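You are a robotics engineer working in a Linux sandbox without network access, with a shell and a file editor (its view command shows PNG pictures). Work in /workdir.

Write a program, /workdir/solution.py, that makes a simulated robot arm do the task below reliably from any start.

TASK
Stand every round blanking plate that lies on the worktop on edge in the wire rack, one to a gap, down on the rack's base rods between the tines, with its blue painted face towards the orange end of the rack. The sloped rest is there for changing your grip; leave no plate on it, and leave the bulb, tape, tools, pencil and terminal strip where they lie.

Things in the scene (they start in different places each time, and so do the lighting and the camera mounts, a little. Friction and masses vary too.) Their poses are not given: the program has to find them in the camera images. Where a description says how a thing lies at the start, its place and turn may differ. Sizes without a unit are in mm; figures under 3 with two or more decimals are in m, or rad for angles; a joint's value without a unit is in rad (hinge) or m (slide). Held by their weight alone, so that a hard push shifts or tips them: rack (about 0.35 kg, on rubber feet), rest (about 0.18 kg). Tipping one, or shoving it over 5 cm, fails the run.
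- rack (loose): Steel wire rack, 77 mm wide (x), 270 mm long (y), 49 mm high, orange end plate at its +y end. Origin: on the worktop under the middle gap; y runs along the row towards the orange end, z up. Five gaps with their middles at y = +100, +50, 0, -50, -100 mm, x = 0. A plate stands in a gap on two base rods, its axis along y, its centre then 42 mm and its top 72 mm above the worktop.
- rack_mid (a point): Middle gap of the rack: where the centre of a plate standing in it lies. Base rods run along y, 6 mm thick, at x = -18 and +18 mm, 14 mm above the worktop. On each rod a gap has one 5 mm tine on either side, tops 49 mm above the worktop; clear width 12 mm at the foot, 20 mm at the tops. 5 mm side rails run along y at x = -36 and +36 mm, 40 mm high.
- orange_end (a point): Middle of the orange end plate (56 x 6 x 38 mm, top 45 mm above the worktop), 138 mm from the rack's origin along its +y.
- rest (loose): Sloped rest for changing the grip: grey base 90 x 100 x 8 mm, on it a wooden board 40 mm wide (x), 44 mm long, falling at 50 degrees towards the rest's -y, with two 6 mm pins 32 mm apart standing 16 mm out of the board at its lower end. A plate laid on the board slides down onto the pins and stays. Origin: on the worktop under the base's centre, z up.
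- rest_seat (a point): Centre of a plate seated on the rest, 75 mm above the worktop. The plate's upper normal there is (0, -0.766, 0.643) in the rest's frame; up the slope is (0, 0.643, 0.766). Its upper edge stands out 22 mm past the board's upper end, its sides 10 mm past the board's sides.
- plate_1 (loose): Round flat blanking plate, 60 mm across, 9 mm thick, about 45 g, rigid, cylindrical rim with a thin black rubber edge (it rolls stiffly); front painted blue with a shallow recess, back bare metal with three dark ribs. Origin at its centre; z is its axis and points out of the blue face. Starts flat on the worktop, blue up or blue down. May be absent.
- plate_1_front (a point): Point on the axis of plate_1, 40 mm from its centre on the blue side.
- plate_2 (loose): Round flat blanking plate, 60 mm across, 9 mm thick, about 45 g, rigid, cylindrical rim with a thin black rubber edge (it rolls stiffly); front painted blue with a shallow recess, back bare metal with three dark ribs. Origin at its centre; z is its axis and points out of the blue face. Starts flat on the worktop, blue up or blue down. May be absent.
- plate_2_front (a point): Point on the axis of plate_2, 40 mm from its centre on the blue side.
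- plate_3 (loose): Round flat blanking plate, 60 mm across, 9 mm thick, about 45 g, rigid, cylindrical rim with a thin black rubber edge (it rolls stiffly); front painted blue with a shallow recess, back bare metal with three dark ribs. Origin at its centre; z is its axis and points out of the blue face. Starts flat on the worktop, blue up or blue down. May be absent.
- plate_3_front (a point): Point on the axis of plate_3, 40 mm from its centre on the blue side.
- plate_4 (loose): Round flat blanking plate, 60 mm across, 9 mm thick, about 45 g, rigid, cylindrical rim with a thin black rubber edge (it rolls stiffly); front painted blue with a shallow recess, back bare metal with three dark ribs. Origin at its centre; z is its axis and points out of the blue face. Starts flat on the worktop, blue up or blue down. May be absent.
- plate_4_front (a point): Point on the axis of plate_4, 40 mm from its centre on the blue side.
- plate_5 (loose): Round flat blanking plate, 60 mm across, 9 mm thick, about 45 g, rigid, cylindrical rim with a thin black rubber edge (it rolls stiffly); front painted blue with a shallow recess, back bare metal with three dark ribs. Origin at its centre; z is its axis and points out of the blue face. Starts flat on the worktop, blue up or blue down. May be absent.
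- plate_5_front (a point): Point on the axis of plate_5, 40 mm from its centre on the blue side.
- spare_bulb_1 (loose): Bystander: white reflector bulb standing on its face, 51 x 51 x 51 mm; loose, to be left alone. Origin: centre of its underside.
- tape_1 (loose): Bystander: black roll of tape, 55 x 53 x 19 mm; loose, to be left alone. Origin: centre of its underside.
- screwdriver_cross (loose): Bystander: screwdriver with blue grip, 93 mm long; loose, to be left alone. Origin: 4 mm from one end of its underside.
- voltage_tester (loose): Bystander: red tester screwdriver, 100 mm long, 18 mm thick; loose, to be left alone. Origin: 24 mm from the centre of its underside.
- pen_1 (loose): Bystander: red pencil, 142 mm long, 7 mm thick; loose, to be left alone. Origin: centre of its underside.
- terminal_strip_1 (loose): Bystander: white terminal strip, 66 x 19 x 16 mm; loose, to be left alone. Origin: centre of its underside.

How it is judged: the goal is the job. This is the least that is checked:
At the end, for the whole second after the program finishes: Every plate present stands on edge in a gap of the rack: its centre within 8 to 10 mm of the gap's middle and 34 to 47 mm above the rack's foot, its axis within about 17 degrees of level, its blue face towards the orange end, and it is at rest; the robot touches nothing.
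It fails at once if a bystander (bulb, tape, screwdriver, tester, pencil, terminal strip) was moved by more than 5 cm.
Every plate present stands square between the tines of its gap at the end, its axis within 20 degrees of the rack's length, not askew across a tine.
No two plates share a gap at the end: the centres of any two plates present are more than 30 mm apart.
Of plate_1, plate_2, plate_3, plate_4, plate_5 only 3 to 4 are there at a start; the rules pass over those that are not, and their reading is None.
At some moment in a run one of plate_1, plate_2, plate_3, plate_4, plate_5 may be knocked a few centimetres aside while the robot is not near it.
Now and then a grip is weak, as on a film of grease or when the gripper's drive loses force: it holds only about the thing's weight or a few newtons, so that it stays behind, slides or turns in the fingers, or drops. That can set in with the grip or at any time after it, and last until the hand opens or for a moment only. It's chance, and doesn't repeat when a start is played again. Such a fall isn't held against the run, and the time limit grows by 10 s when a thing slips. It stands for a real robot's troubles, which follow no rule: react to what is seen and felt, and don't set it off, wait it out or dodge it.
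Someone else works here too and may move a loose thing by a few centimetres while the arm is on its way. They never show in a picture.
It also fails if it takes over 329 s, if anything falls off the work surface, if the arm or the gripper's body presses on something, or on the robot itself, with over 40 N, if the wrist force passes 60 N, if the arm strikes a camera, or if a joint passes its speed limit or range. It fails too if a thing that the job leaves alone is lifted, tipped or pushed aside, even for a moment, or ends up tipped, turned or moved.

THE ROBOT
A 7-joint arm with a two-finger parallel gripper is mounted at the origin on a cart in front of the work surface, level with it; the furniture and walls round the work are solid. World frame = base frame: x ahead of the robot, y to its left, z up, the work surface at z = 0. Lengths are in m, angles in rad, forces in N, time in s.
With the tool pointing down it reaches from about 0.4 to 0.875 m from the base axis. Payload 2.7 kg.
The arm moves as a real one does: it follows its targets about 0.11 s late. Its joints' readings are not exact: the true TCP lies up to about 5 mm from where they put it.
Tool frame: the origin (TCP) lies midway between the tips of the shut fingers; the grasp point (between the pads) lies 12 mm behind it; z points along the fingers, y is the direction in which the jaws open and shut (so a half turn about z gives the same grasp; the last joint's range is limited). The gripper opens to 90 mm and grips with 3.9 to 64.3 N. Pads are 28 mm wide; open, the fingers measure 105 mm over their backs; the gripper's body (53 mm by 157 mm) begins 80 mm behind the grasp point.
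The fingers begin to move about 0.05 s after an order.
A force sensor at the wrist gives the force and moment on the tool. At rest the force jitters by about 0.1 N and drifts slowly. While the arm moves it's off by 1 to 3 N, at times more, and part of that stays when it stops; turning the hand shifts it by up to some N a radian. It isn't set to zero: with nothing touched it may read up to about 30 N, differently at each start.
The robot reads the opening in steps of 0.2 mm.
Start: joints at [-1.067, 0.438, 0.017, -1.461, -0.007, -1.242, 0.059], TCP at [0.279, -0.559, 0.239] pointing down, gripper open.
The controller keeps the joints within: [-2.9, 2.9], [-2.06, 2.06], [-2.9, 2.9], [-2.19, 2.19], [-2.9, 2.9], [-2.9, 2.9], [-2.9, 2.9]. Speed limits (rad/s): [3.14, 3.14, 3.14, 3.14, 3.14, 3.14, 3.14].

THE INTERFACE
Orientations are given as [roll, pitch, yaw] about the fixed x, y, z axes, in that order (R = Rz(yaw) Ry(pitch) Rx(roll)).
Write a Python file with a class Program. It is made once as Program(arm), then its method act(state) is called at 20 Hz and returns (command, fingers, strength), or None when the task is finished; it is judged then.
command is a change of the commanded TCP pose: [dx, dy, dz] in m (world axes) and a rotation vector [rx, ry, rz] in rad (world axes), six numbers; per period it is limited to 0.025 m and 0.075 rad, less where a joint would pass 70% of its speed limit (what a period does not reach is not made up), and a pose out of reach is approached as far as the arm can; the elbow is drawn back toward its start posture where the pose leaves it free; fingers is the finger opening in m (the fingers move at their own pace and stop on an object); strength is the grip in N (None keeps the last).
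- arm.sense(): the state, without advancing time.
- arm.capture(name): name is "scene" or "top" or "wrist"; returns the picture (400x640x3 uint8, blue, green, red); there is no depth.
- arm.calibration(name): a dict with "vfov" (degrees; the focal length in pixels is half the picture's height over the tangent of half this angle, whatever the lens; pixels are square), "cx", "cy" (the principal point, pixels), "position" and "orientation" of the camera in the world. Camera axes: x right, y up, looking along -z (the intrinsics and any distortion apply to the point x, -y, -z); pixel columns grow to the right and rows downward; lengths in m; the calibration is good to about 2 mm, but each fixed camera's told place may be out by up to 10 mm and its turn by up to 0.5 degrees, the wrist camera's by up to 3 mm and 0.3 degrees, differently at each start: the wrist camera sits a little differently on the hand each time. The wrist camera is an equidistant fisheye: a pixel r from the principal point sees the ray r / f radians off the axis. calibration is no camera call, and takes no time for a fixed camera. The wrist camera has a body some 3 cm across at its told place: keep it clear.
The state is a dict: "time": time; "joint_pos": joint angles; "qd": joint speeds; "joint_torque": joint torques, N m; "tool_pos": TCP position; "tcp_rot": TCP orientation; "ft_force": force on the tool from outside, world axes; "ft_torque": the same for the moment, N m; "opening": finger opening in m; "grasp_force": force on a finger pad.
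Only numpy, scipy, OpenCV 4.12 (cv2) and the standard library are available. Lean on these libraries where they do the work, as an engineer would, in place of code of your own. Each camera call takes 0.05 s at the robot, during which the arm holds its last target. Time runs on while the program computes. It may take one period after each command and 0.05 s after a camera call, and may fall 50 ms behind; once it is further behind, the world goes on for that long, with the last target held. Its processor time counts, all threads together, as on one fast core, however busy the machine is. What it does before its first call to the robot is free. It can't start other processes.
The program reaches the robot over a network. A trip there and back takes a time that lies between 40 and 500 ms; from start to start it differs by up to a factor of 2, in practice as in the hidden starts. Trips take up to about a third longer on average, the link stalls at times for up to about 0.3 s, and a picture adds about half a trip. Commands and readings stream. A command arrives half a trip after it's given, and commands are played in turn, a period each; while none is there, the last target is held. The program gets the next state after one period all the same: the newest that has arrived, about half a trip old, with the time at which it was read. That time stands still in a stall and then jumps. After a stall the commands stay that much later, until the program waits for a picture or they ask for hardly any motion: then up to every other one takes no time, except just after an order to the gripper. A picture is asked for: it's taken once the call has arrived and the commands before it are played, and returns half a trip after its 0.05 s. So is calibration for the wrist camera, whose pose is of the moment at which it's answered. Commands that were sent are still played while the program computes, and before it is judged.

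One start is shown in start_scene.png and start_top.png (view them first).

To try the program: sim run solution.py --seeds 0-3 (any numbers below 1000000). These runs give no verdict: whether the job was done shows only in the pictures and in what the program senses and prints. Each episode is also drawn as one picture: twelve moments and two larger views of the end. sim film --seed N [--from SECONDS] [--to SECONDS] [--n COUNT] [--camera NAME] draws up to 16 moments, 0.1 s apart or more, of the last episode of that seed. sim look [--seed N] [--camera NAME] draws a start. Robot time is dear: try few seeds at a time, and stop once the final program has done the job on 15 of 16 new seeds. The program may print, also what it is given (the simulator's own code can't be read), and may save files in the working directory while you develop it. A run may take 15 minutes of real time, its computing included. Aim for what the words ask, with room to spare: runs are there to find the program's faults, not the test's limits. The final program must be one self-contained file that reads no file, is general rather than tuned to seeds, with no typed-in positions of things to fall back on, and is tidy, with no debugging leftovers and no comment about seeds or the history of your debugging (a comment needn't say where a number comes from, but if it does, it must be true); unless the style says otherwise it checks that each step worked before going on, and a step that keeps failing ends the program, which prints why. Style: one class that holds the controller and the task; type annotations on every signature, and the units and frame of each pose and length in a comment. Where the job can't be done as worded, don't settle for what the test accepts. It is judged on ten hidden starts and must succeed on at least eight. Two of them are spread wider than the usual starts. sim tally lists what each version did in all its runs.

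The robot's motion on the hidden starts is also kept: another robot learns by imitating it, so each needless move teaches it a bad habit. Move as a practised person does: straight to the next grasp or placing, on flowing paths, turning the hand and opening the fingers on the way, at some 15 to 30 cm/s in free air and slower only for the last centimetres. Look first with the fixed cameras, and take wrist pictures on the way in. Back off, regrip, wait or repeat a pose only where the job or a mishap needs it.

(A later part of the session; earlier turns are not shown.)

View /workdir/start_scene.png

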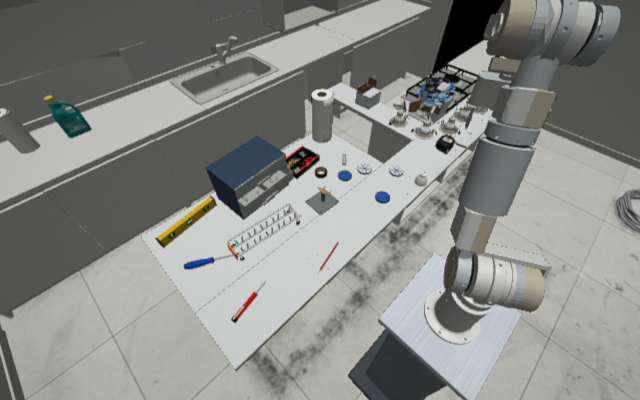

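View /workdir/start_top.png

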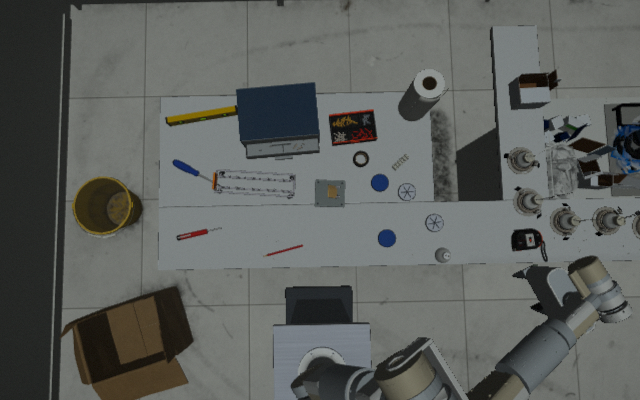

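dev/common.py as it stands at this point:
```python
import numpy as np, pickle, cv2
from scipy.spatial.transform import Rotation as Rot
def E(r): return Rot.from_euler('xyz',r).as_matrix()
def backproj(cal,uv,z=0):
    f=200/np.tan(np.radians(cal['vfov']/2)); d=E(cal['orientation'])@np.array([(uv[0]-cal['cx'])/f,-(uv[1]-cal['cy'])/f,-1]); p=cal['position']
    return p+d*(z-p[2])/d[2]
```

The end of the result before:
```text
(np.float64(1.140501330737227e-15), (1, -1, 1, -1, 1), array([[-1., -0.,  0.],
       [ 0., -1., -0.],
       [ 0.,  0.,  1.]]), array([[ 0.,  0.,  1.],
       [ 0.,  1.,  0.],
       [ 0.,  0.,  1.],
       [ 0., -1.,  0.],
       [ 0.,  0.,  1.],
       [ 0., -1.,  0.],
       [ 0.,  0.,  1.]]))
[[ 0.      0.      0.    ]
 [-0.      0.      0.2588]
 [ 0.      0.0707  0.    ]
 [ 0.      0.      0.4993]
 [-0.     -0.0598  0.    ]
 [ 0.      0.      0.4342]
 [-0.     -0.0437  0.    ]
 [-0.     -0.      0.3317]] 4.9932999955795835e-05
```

```bash
cd /workdir; cat > dev/kin2.py <<'E'
import sys; sys.path.insert(0,'dev')
from common import *
from scipy.optimize import least_squares
np.set_printoptions(precision=3,suppress=True,linewidth=200)
d=pickle.load(open('data/p1.pkl','rb'))
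Q=np.array([l[0]['joint_pos'] for l in d['log']]);QD=np.array([l[0]['qd'] for l in d['log']]);T=np.array([l[0]['time'] for l in d['log']])
AX=np.array([[0,0,1],[0,1,0],[0,0,1],[0,-1,0],[0,0,1],[0,-1,0],[0,0,1.]])
OFF=np.array([[0,0,0],[0,0,.2588],[0,.0707,0],[0,0,.4993],[0,-.0598,0],[0,0,.4342],[0,-.0437,0],[0,0,.3317]])
def fk(q):
    R=np.eye(3);p=np.zeros(3);o=[];a=[]
    for i in range(7):
        p=p+R@OFF[i];o.append(p);a.append(R@AX[i]);R=R@cv2.Rodrigues(AX[i]*q[i])[0]
    p=p+R@OFF[7];a=np.array(a)
    return p,R@np.diag([-1,-1,1]),np.vstack([np.cross(a,p-np.array(o)).T,a.T])
q0=np.array([-1.067, 0.438, 0.017, -1.461, -0.007, -1.242, 0.059])
if __name__=='__main__':
  A=[];b=[]
  for q,qd,t in zip(Q,QD,T):
    if t>36.8: break
    n=np.linalg.svd(fk(q)[2])[2][-1]; n*=np.sign(n[2]); A.append(n*(q0-q)); b.append(n@qd)
  A=np.array(A);b=np.array(b); x=np.linalg.lstsq(A,b,rcond=None)[0]; print(x,np.std(b),np.std(A@x-b))
  k=A.sum(1)@b/(A.sum(1)@A.sum(1));print(k,np.std(A.sum(1)*k-b))
  for i in range(0,len(b),20): print(round(T[i],1),A[i],b[i].round(3),(A[i]@x).round(3))
E
python3 dev/kin2.py
```

```text
[0.009 1.303 0.541 1.173 0.592 0.774 0.026] 0.06016158108366538 0.03099703281459725
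-0.04778676047043677 0.0635641085076911
0.0 [ 0.  0.  0. -0. -0. -0.  0.] -0.0 0.0
1.0 [ 0.063  0.    -0.019 -0.01  -0.004 -0.001 -0.023] -0.011 -0.025
2.0 [ 0.203  0.012 -0.065 -0.009 -0.027 -0.001 -0.102] -0.054 -0.048
3.0 [ 0.242  0.021 -0.073  0.007 -0.043 -0.001 -0.134] -0.016 -0.031
4.2 [ 0.235  0.02  -0.089  0.007 -0.052  0.001 -0.036] -0.065 -0.044
5.2 [ 0.204  0.01  -0.179  0.003 -0.096  0.007  0.244] -0.142 -0.124
6.2 [ 0.192  0.006 -0.211  0.002 -0.11   0.009  0.459] -0.099 -0.149
7.4 [ 0.208  0.014 -0.139 -0.001 -0.096  0.007  0.52 ] -0.108 -0.093
8.6 [ 0.326  0.006 -0.086 -0.041 -0.034 -0.     0.473] -0.088 -0.092
9.9 [ 0.346  0.006 -0.051 -0.041 -0.021 -0.003  0.478] -0.061 -0.066
11.2 [ 0.355  0.008 -0.027 -0.039 -0.012 -0.006  0.489] -0.047 -0.046
12.4 [ 0.362  0.009 -0.011 -0.039 -0.005 -0.007  0.496] -0.031 -0.033
13.6 [ 0.33   0.018  0.001 -0.043 -0.002 -0.014  0.587] -0.023 -0.02
14.6 [ 0.329  0.019  0.008 -0.043  0.003 -0.016  0.597] -0.017 -0.013
15.6 [ 0.328  0.02   0.013 -0.043  0.007 -0.018  0.607] -0.012 -0.008
16.6 [ 0.326  0.021  0.016 -0.043  0.01  -0.019  0.615] -0.006 -0.004
17.8 [ 0.326  0.022  0.019 -0.043  0.012 -0.02   0.619] -0.001 -0.001
18.8 [ 0.455  0.004 -0.01  -0.055 -0.004 -0.009  0.545] -0.045 -0.055
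20.0 [ 0.59  -0.006 -0.048 -0.062 -0.01  -0.004  0.504] -0.068 -0.098
21.3 [ 0.681 -0.014 -0.073 -0.054  0.013 -0.006  0.427] -0.109 -0.1
22.3 [ 0.365  0.009 -0.15  -0.031  0.167  0.025  0.665] 0.035 0.032
23.5 [ 0.377  0.006 -0.143 -0.039  0.171  0.009  0.613] 0.0 0.013
24.5 [ 0.687 -0.025 -0.023 -0.076  0.107 -0.047  0.317] -0.096 -0.093
25.5 [ 1.136 -0.023  0.27  -0.071 -0.184  0.056 -0.072] -0.003 -0.024
26.5 [ 1.05   0.019  0.288 -0.052 -0.198  0.04  -0.192] 0.011 0.038
27.7 [ 0.995  0.013  0.233 -0.042 -0.114  0.018 -0.204] 0.059 0.044
29.1 [ 0.899  0.005  0.126 -0.033  0.044 -0.015 -0.246] 0.035 0.052
30.1 [ 0.885  0.001  0.034 -0.036  0.021 -0.011 -0.106] 0.009 -0.013
31.1 [ 0.844  0.    -0.074 -0.037  0.003 -0.007  0.114] -0.062 -0.076
32.5 [ 0.828  0.001 -0.097 -0.034 -0.001 -0.005  0.255] -0.015 -0.082
33.5 [ 0.819  0.002 -0.118 -0.032 -0.009 -0.003  0.378] -0.098 -0.09
34.5 [ 0.801  0.002 -0.18  -0.032 -0.037  0.002  0.611] -0.146 -0.129
35.8 [ 0.815  0.002 -0.147 -0.031 -0.036  0.002  0.689] -0.148 -0.107
```

```bash
cd /workdir; python3 -c "
import sys; sys.path.insert(0,'dev')
from common import *
d=pickle.load(open('data/p1.pkl','rb')); P={p['tag']:p['im'] for p in d['pics']}
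def z(t,x,y,w,h,k): return cv2.resize(cv2.convertScaleAbs(P[t][y:y+h,x:x+w],alpha=1.9),None,fx=k,fy=k,interpolation=cv2.INTER_CUBIC)
cv2.imwrite('m.png',np.vstack([z('pl_60low',170,190,300,140,6),z('open0.03',170,200,300,130,6)]))
cv2.imwrite('m2.png',np.vstack([np.hstack([z('rest_up',260,90,120,120,5),z('rest_lay',265,210,120,120,5),z('rest_regrasp',220,140,120,120,5)]),z('rack0',170,150,360,120,5),np.hstack([z('lim160',205,70,120,120,5),z('pl3',265,165,120,120,5),z('rack80',280,40,120,120,5)])]))
"; for s in $(seq 8 39); do sim look --seed $s --camera top; done | tail -1
```

View /workdir/m.png

View /workdir/m2.png

```text
picture: /workdir/pics/look_42.png
```

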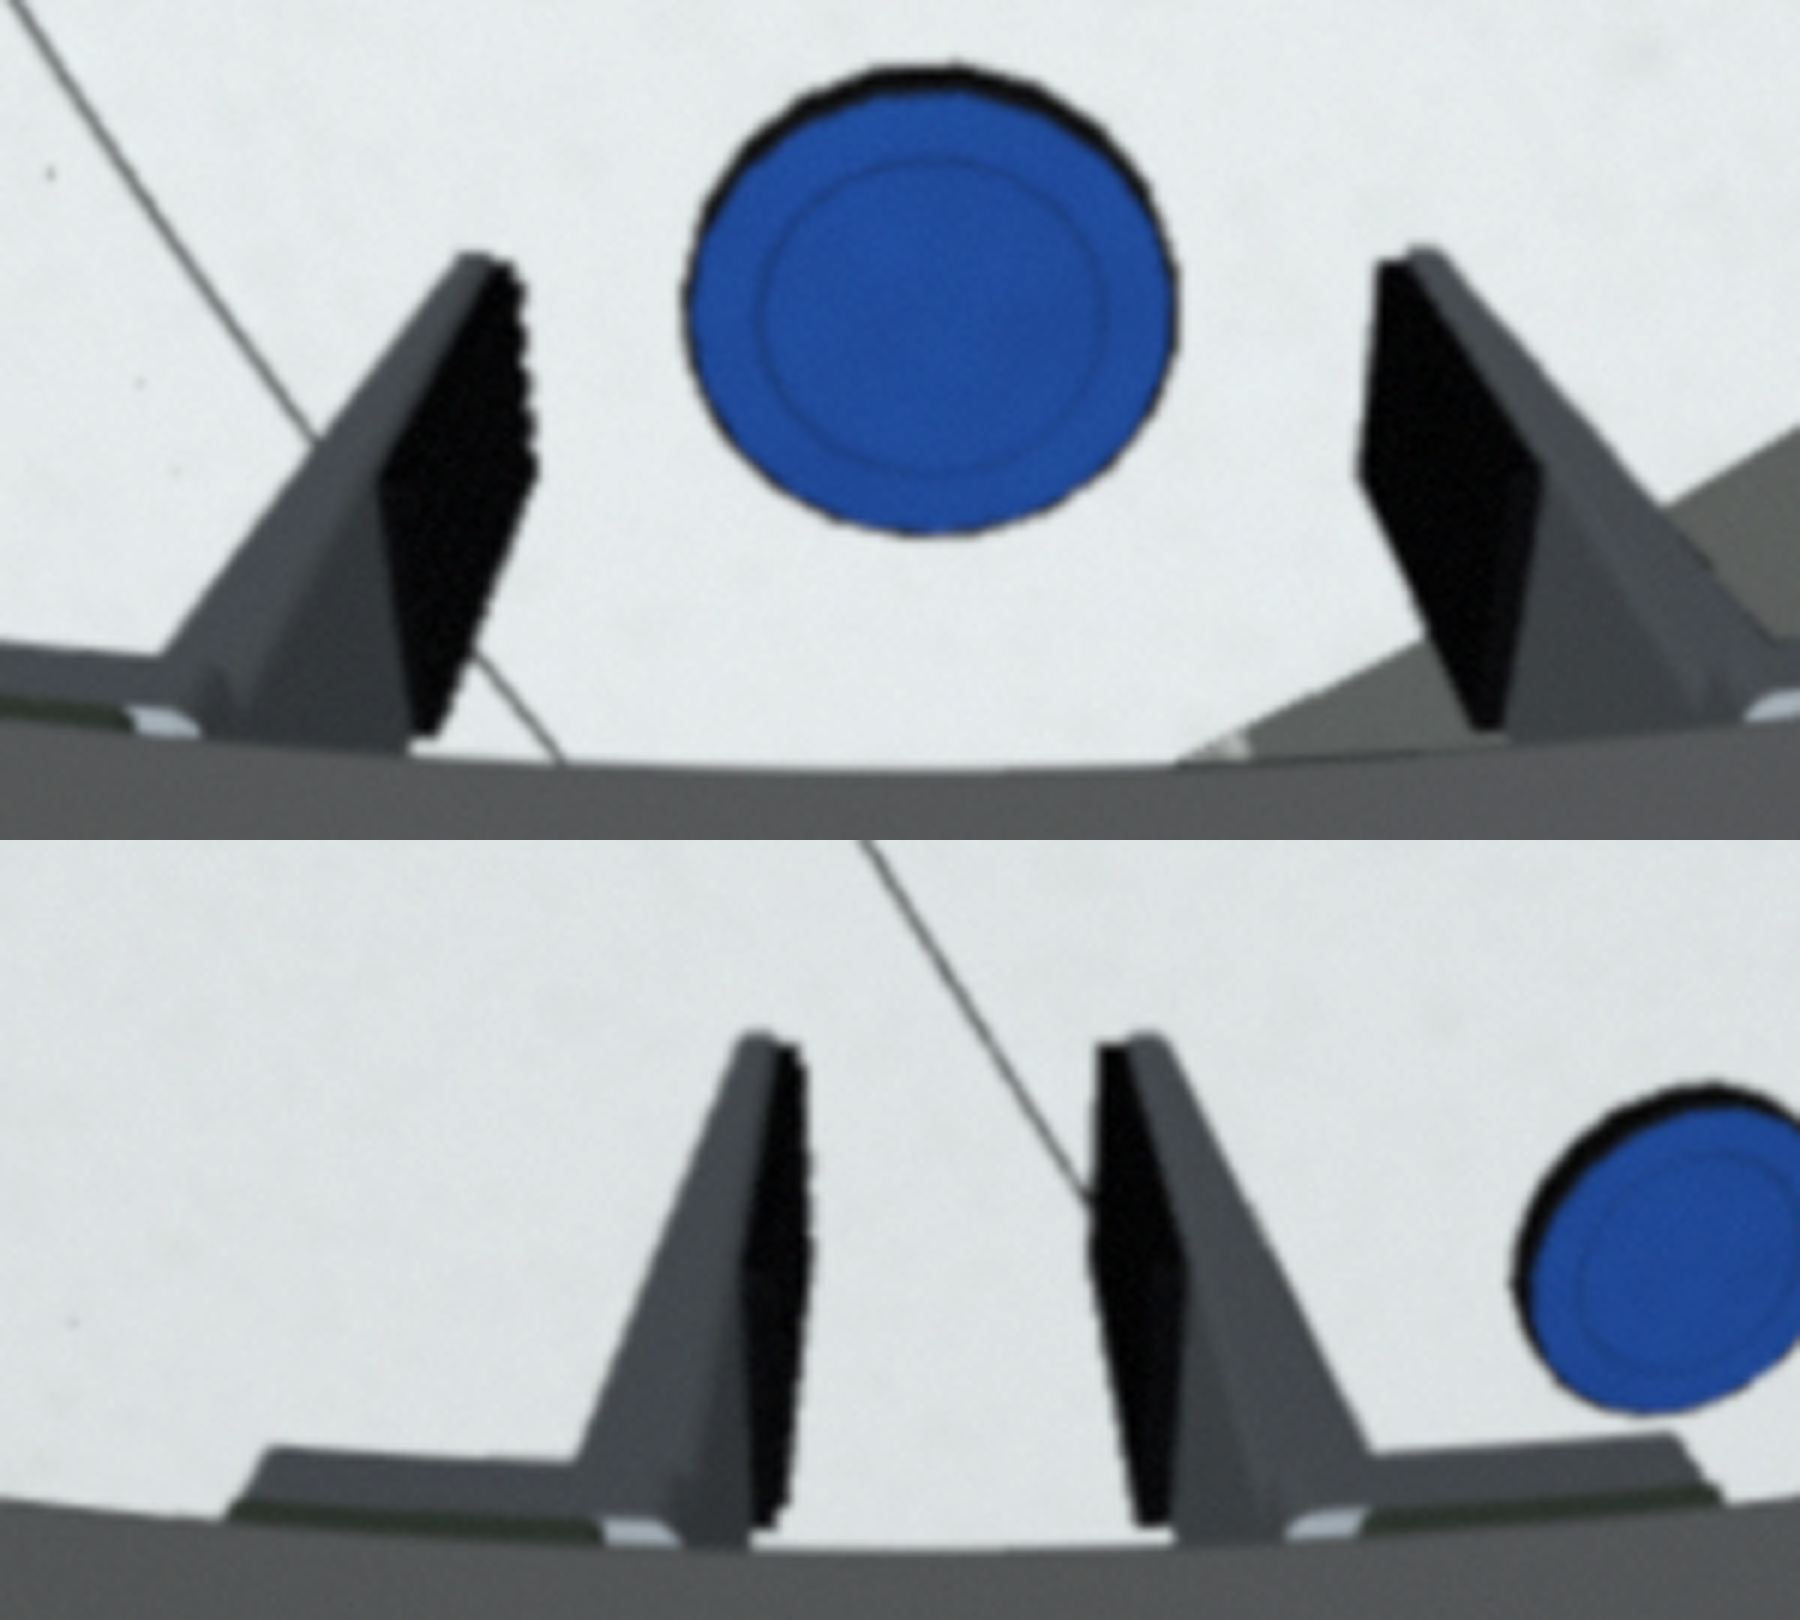

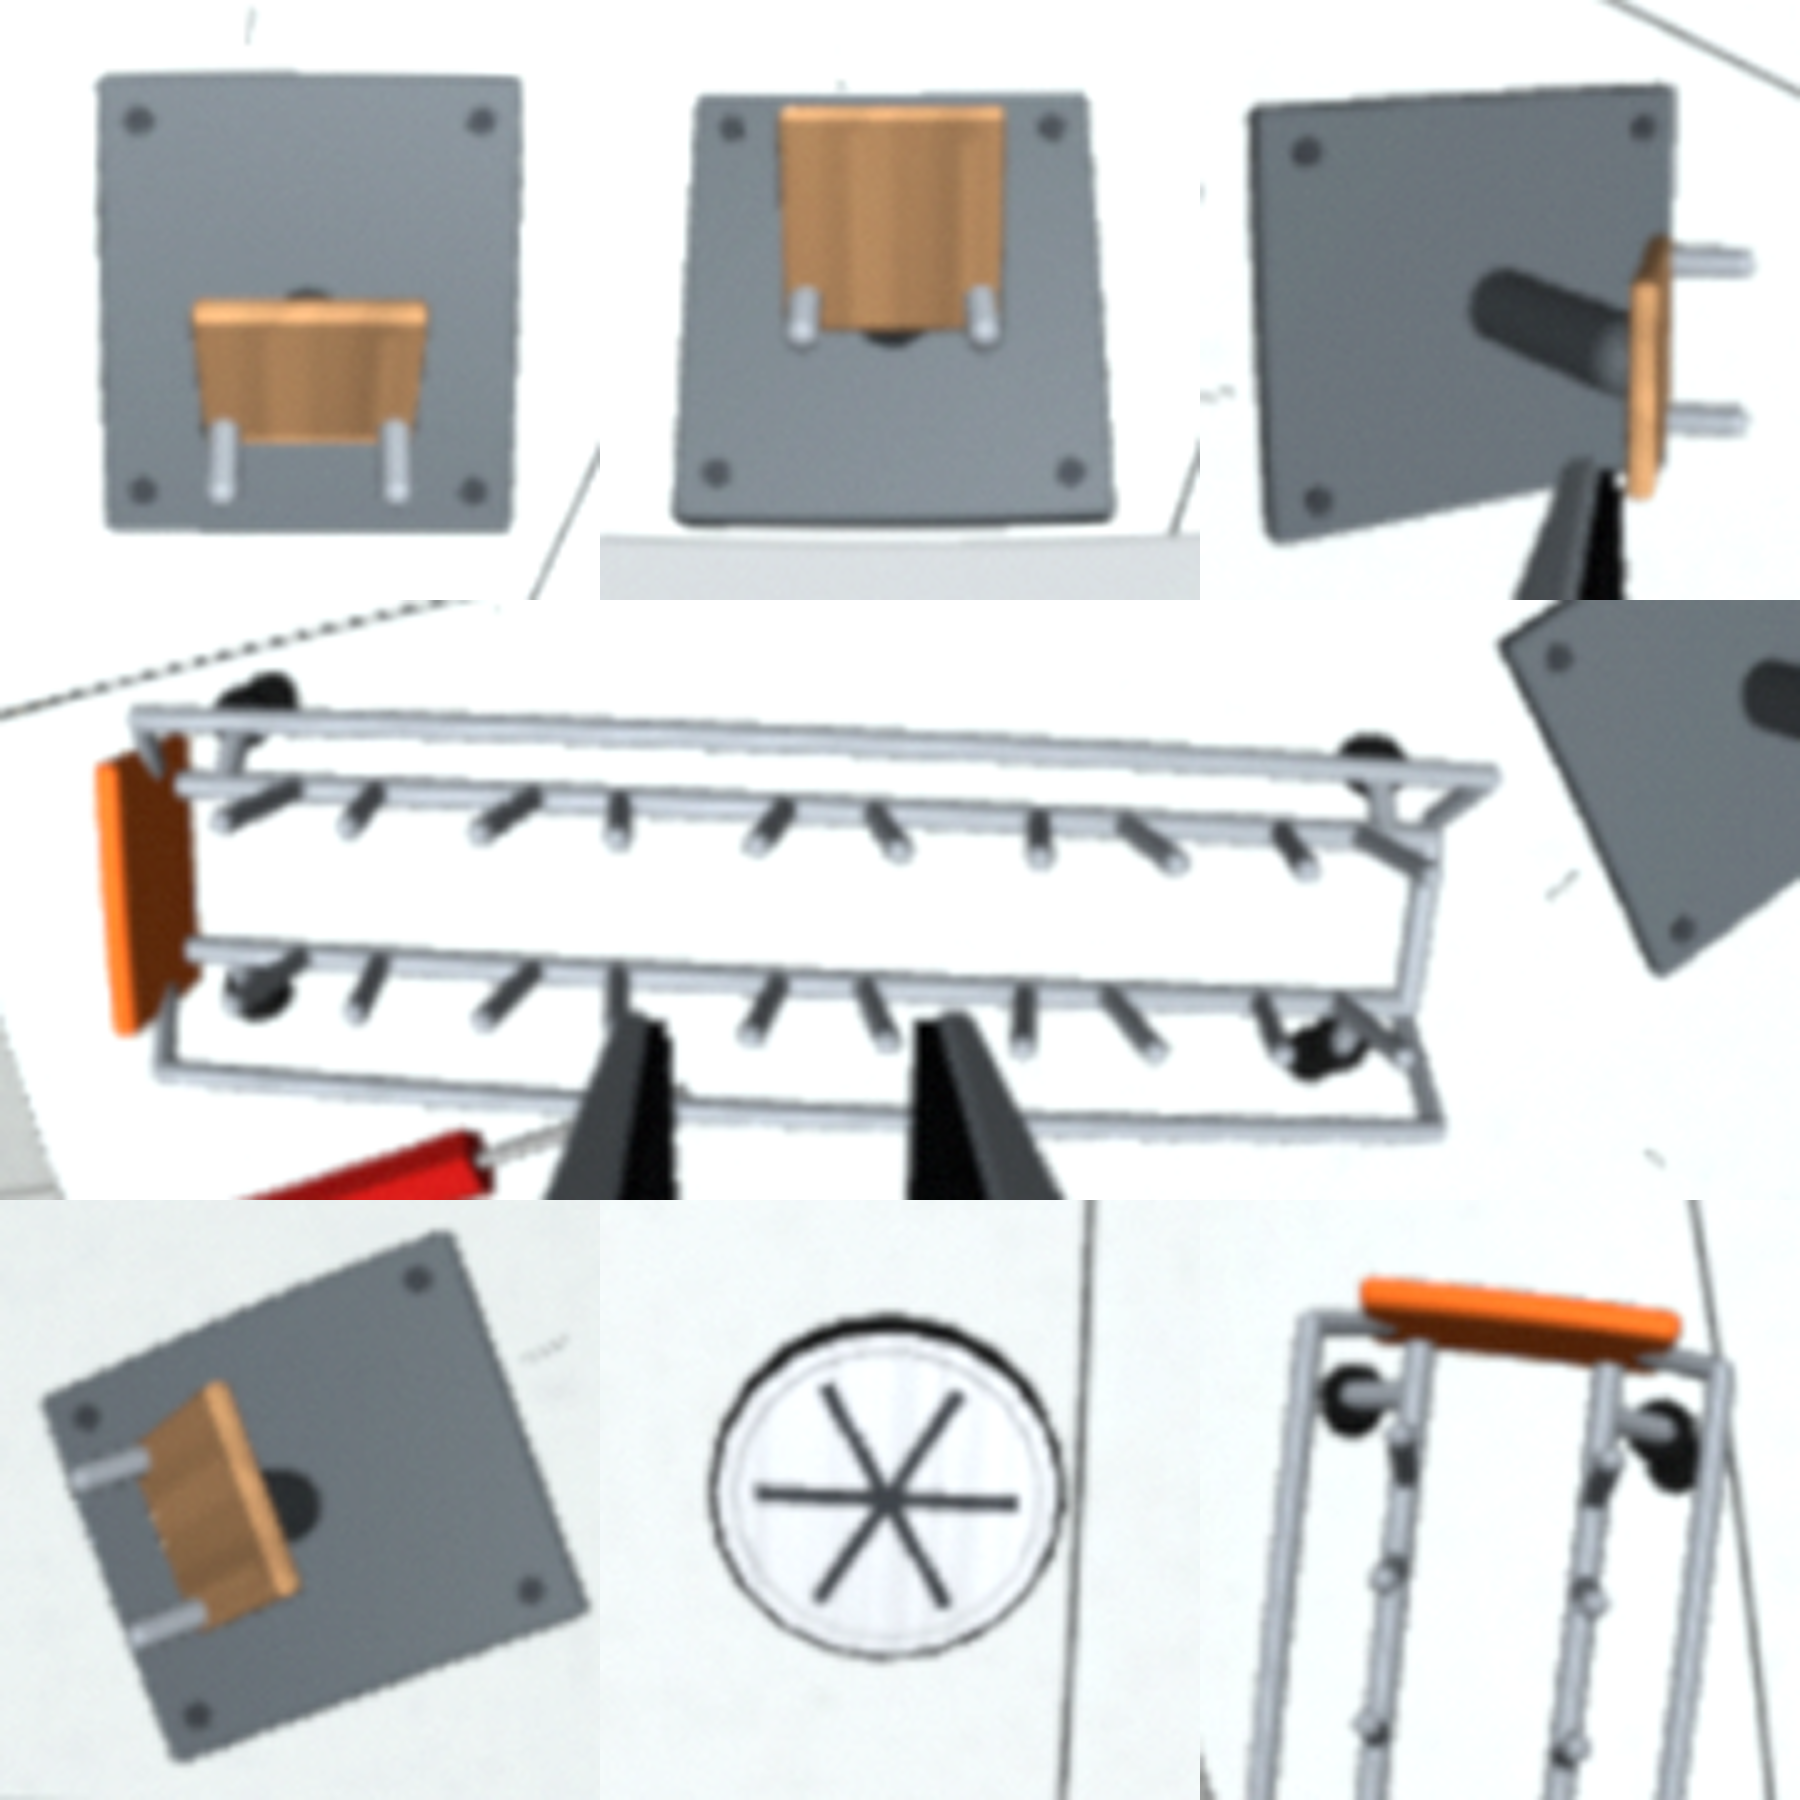

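```bash
cd /workdir; python3 -c "
import cv2,numpy as np
ims=[cv2.imread(f'pics/look_{i}.png') for i in range(11,43)]
c=[cv2.putText(cv2.resize(cv2.convertScaleAbs(i[110:290,135:485],alpha=1.5),None,fx=1.4,fy=1.4,interpolation=cv2.INTER_CUBIC),str(k+8),(3,20),0,.7,(0,0,255),2) for k,i in enumerate(ims)]
cv2.imwrite('m.png',np.vstack([np.hstack(c[i:i+4]) for i in range(0,32,4)]))
"
```

View /workdir/m.png

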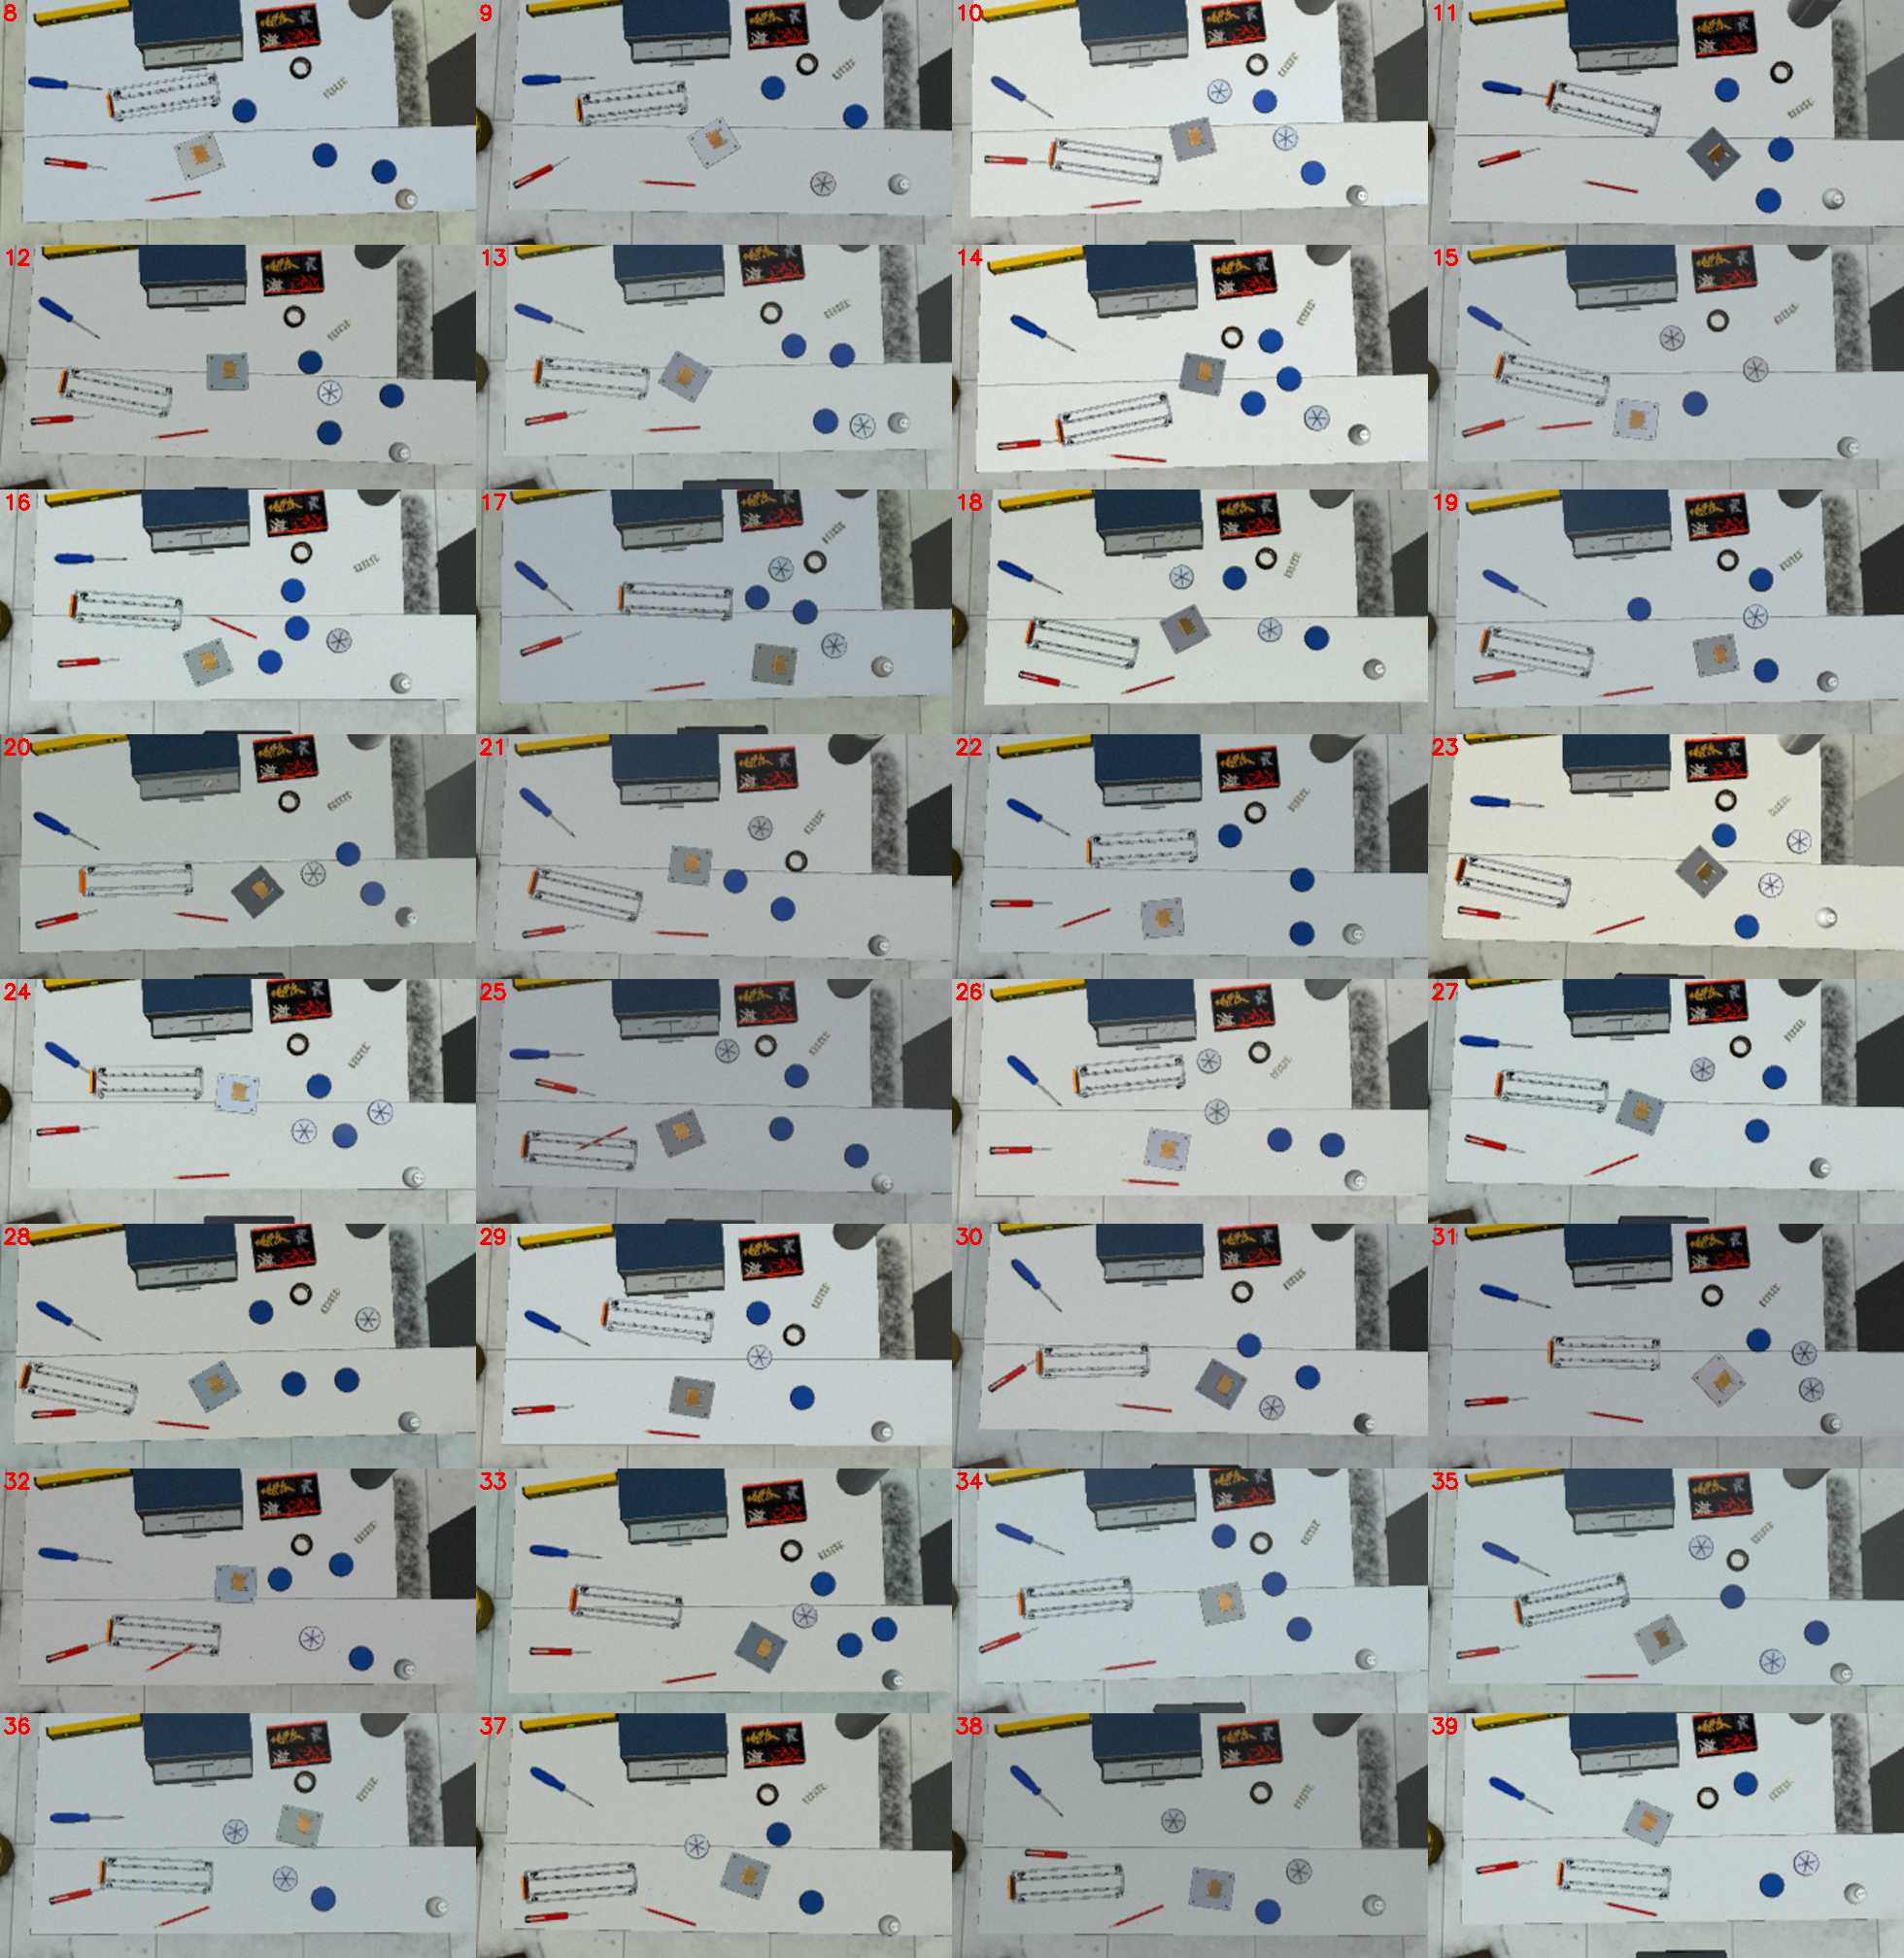

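```bash
cd /workdir; python3 -c "
import sys; sys.path.insert(0,'dev')
from common import *
d=pickle.load(open('data/start_0.pkl','rb'))
a=cv2.resize(cv2.convertScaleAbs(d['top'][60:200,220:460],alpha=1.6),None,fx=6,fy=6,interpolation=cv2.INTER_CUBIC)
b=cv2.resize(cv2.convertScaleAbs(d['scene'][80:240,160:400],alpha=1.4),None,fx=6,fy=6,interpolation=cv2.INTER_CUBIC)
cv2.imwrite('m.png',np.vstack([a,b]))"
```

View /workdir/m.png

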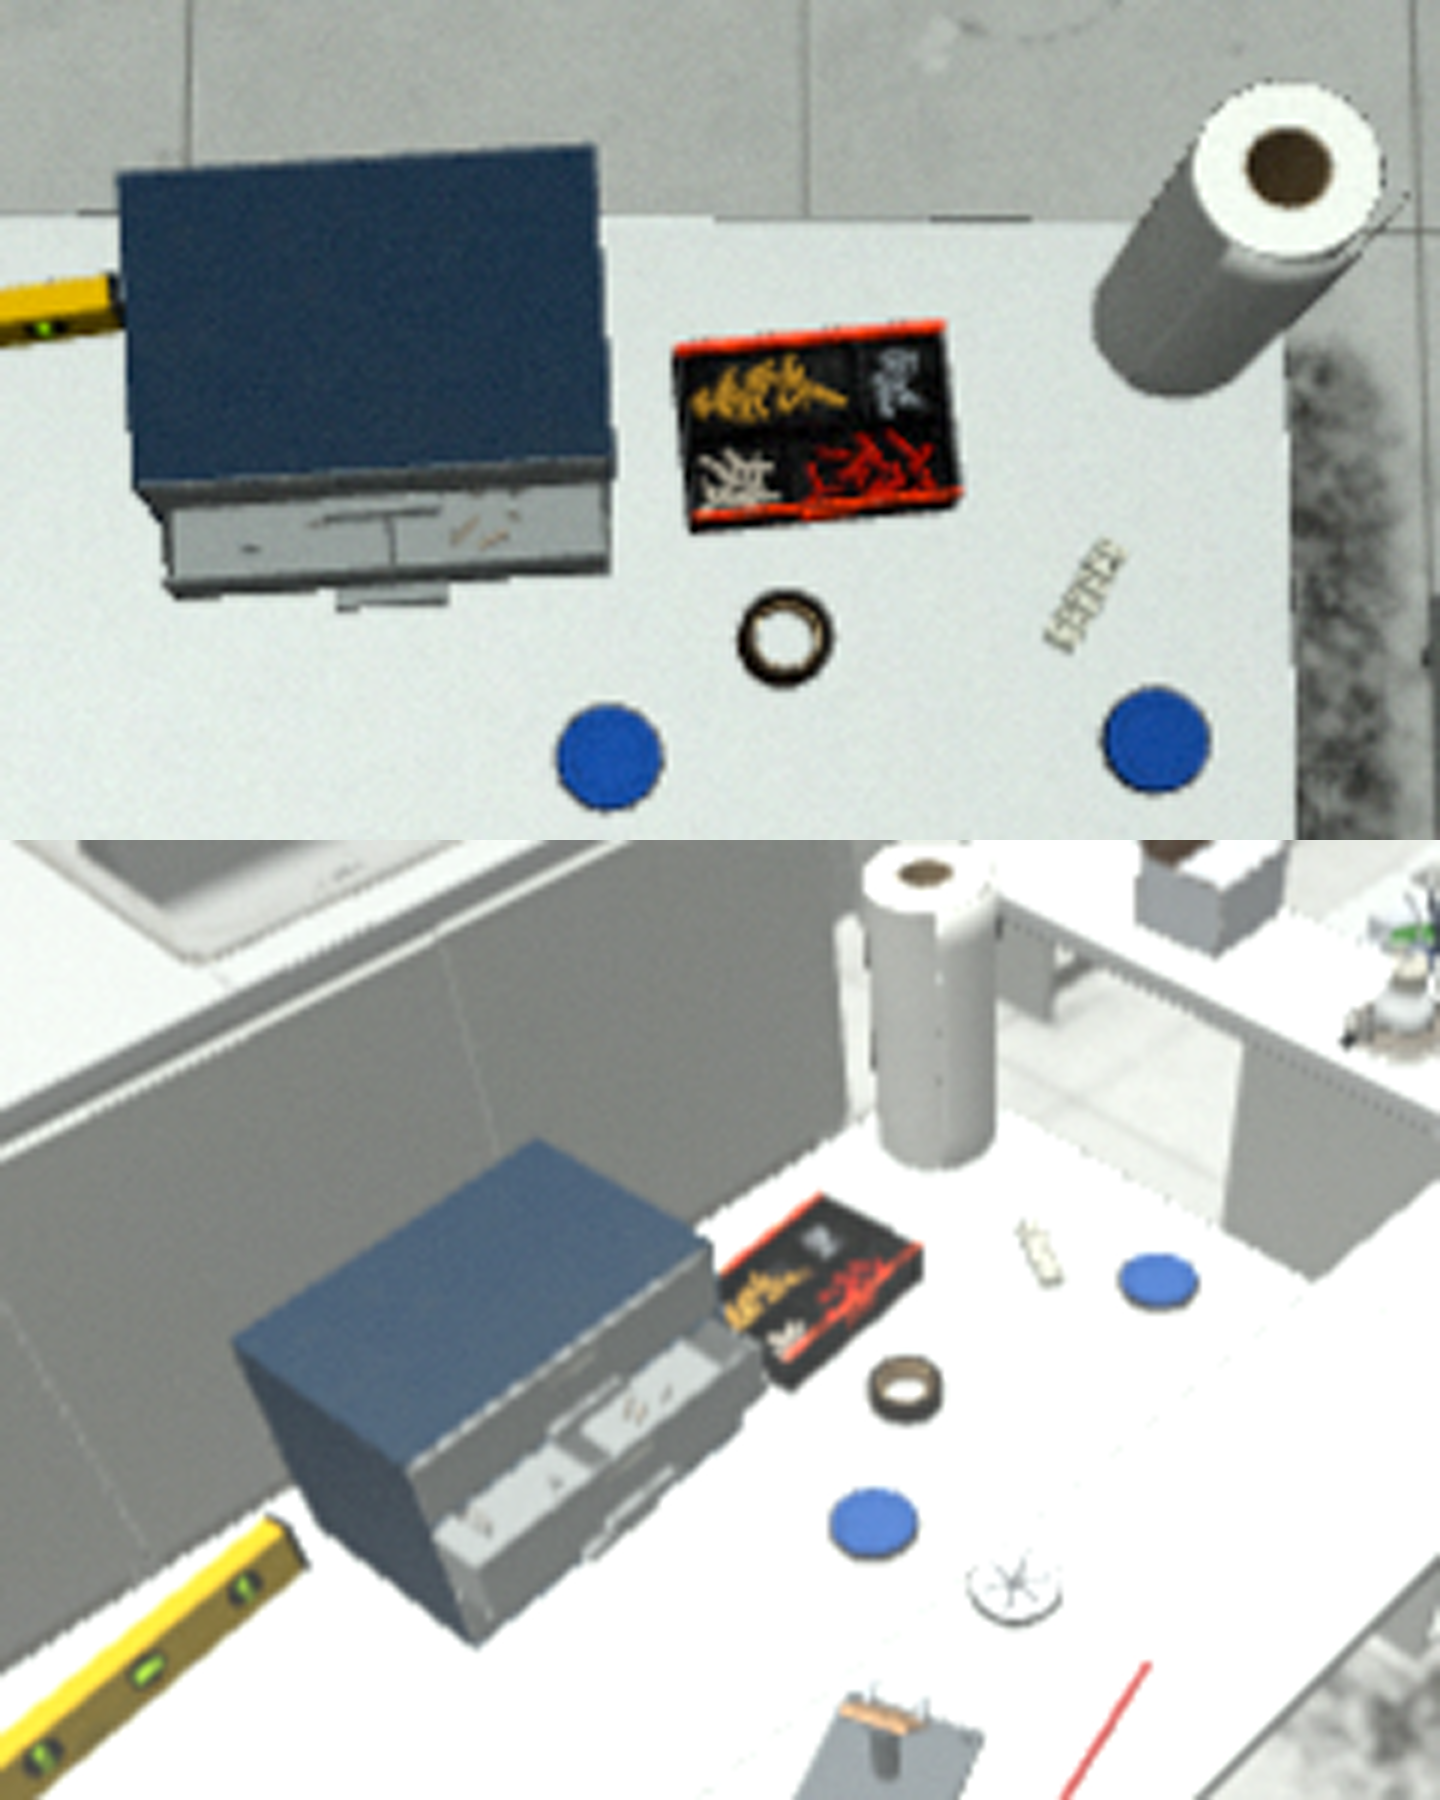

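```bash
cd /workdir; cat > dev/geo.py <<'E'
import sys; sys.path.insert(0,'dev')
from common import *
from scipy.optimize import least_squares
np.set_printoptions(precision=4,suppress=True,linewidth=200)
d=pickle.load(open('data/start_0.pkl','rb'))
def ray(cal,uv,fish=False):
    f=200/np.tan(np.radians(cal['vfov']/2)); x=(uv[0]-cal['cx'])/f;y=(uv[1]-cal['cy'])/f
    if fish: r=np.hypot(x,y); v=np.array([x*np.sin(r)/r,-y*np.sin(r)/r,-np.cos(r)])
    else: v=np.array([x,-y,-1]);v/=np.linalg.norm(v)
    return cal['position'],E(cal['orientation'])@v
def tri(rs):
    A=sum(np.eye(3)-np.outer(v,v) for p,v in rs);b=sum((np.eye(3)-np.outer(v,v))@p for p,v in rs);x=np.linalg.solve(A,b)
    return x,np.array([np.linalg.norm(np.cross(x-p,v)) for p,v in rs])
for n,a,b in [('cabFL',(135,487),(405,1468)),('cabFR',(614,455),(710,1240)),('cabBL',(118,175),(235,1340)),('drawerL',(165,580),(462,1570)),('roll',(1288,167),(925,873)),('tray',(960,490),(922,1246)),('plate',(610,757),(873,1520))]:
    print(n,*tri([ray(d['top_cal'],(220+a[0]/6-.5,60+a[1]/6-.5)),ray(d['scene_cal'],(160+b[0]/6-.5,80+(b[1]-840)/6-.5))]))
P={p['tag']:p for p in pickle.load(open('data/p1.pkl','rb'))['pics']}
def w(t,x0,y0,X,Y,k=5): return ray(P[t]['cal'],(x0+X/k-.5,y0+Y/k-.5),True)
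U=lambda X,Y:w('rest_up',260,90,X,Y);L=lambda X,Y:w('rest_lay',265,210,X-600,Y);G=lambda X,Y:w('rest_regrasp',220,140,X-1200,Y);M=lambda X,Y:w('lim160',205,70,X,Y-1200)
pts={}
for n,rs in [('s-+',[U(139,121),L(732,128),G(1318,500),M(417,1279)]),('s++',[U(481,121),L(1051,127),G(1306,152),M(531,1590)]),('s--',[U(143,491),L(716,472),M(87,1417)]),('s+-',[U(473,491),L(1071,471),G(1643,127),M(197,1715)]),
 ('pinL',[U(222,490),L(802,330),G(1743,420),M(80,1478)]),('pinR',[U(398,490),L(985,330),G(1748,263),M(137,1637)]),('topL',[U(194,324),L(780,122),G(1654,497),M(207,1388)]),('topR',[U(427,324),L(1004,122),G(1658,283),M(281,1596)])]:
    x,e=tri(rs);pts[n]=x;print(n,x,e*1e3)
c=(pts['s-+']+pts['s++']+pts['s--']+pts['s+-'])/4; ex=pts['s++']+pts['s+-']-pts['s-+']-pts['s--'];a=np.arctan2(ex[1],ex[0]);print(c,np.degrees(a))
for n in pts: print(n,E([0,0,-a])@(pts[n]-c+[0,0,.0085])*1e3)
# fingers
for t in ('pl_60low','open0.03'):
  c=P[t]['cal'];st=P[t]['st'];R=E(st['tcp_rot']);print(R.T@(c['position']-st['tool_pos']),Rot.from_matrix(R.T@E(c['orientation'])).as_euler('xyz'))
E
python3 dev/geo.py
```

```text
cabFL [0.7335 0.2292 0.1631] [0.0048 0.0048]
cabFR [ 0.7487 -0.0093  0.1639] [0.0056 0.0056]
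cabBL [0.8929 0.2392 0.1636] [0.0063 0.0063]
drawerL [0.7033 0.2275 0.0951] [0.0011 0.0011]
roll [ 0.8762 -0.3337  0.2166] [0.0061 0.0061]
tray [ 0.7665 -0.2064  0.0173] [0.007 0.007]
plate [ 0.6202 -0.0103 -0.0039] [0.0056 0.0056]
s-+ [0.427  0.1447 0.0039] [3.065  1.8596 4.4256 2.3848]
s++ [0.4946 0.1725 0.0034] [3.1096 1.8994 4.5815 2.7657]
s-- [0.4594 0.0698 0.0117] [1.8749 0.5431 1.3595]
s+- [0.5254 0.0972 0.0042] [3.2504 2.1474 4.572  2.8297]
pinL [0.4722 0.0888 0.058 ] [2.5252 1.6713 3.3307 1.9615]
pinR [0.5023 0.101  0.0578] [2.4474 1.6289 3.7509 2.5114]
topL [0.456  0.1183 0.0741] [2.7476 1.449  3.5221 1.8083]
topR [0.4928 0.1332 0.0738] [2.6261 1.5263 3.7812 2.0844]
[0.4766 0.121  0.0058] 22.437198403808914
s-+ [-36.8305  40.8271   6.6218]
s++ [36.2527 40.6525  6.0765]
s-- [-35.447  -40.8271  14.4066]
s+- [ 36.0247 -40.6525   6.895 ]
pinL [-16.3647 -28.1201  60.722 ]
pinR [ 16.142  -28.3209  60.4641]
topL [-20.0674   5.287   76.8299]
topR [19.662   5.023  76.5399]
[ 0.0836 -0.0028 -0.1804] [ 2.8615 -0.0015  1.5701]
[ 0.0837 -0.0027 -0.1805] [ 2.8616 -0.0014  1.5701]
```

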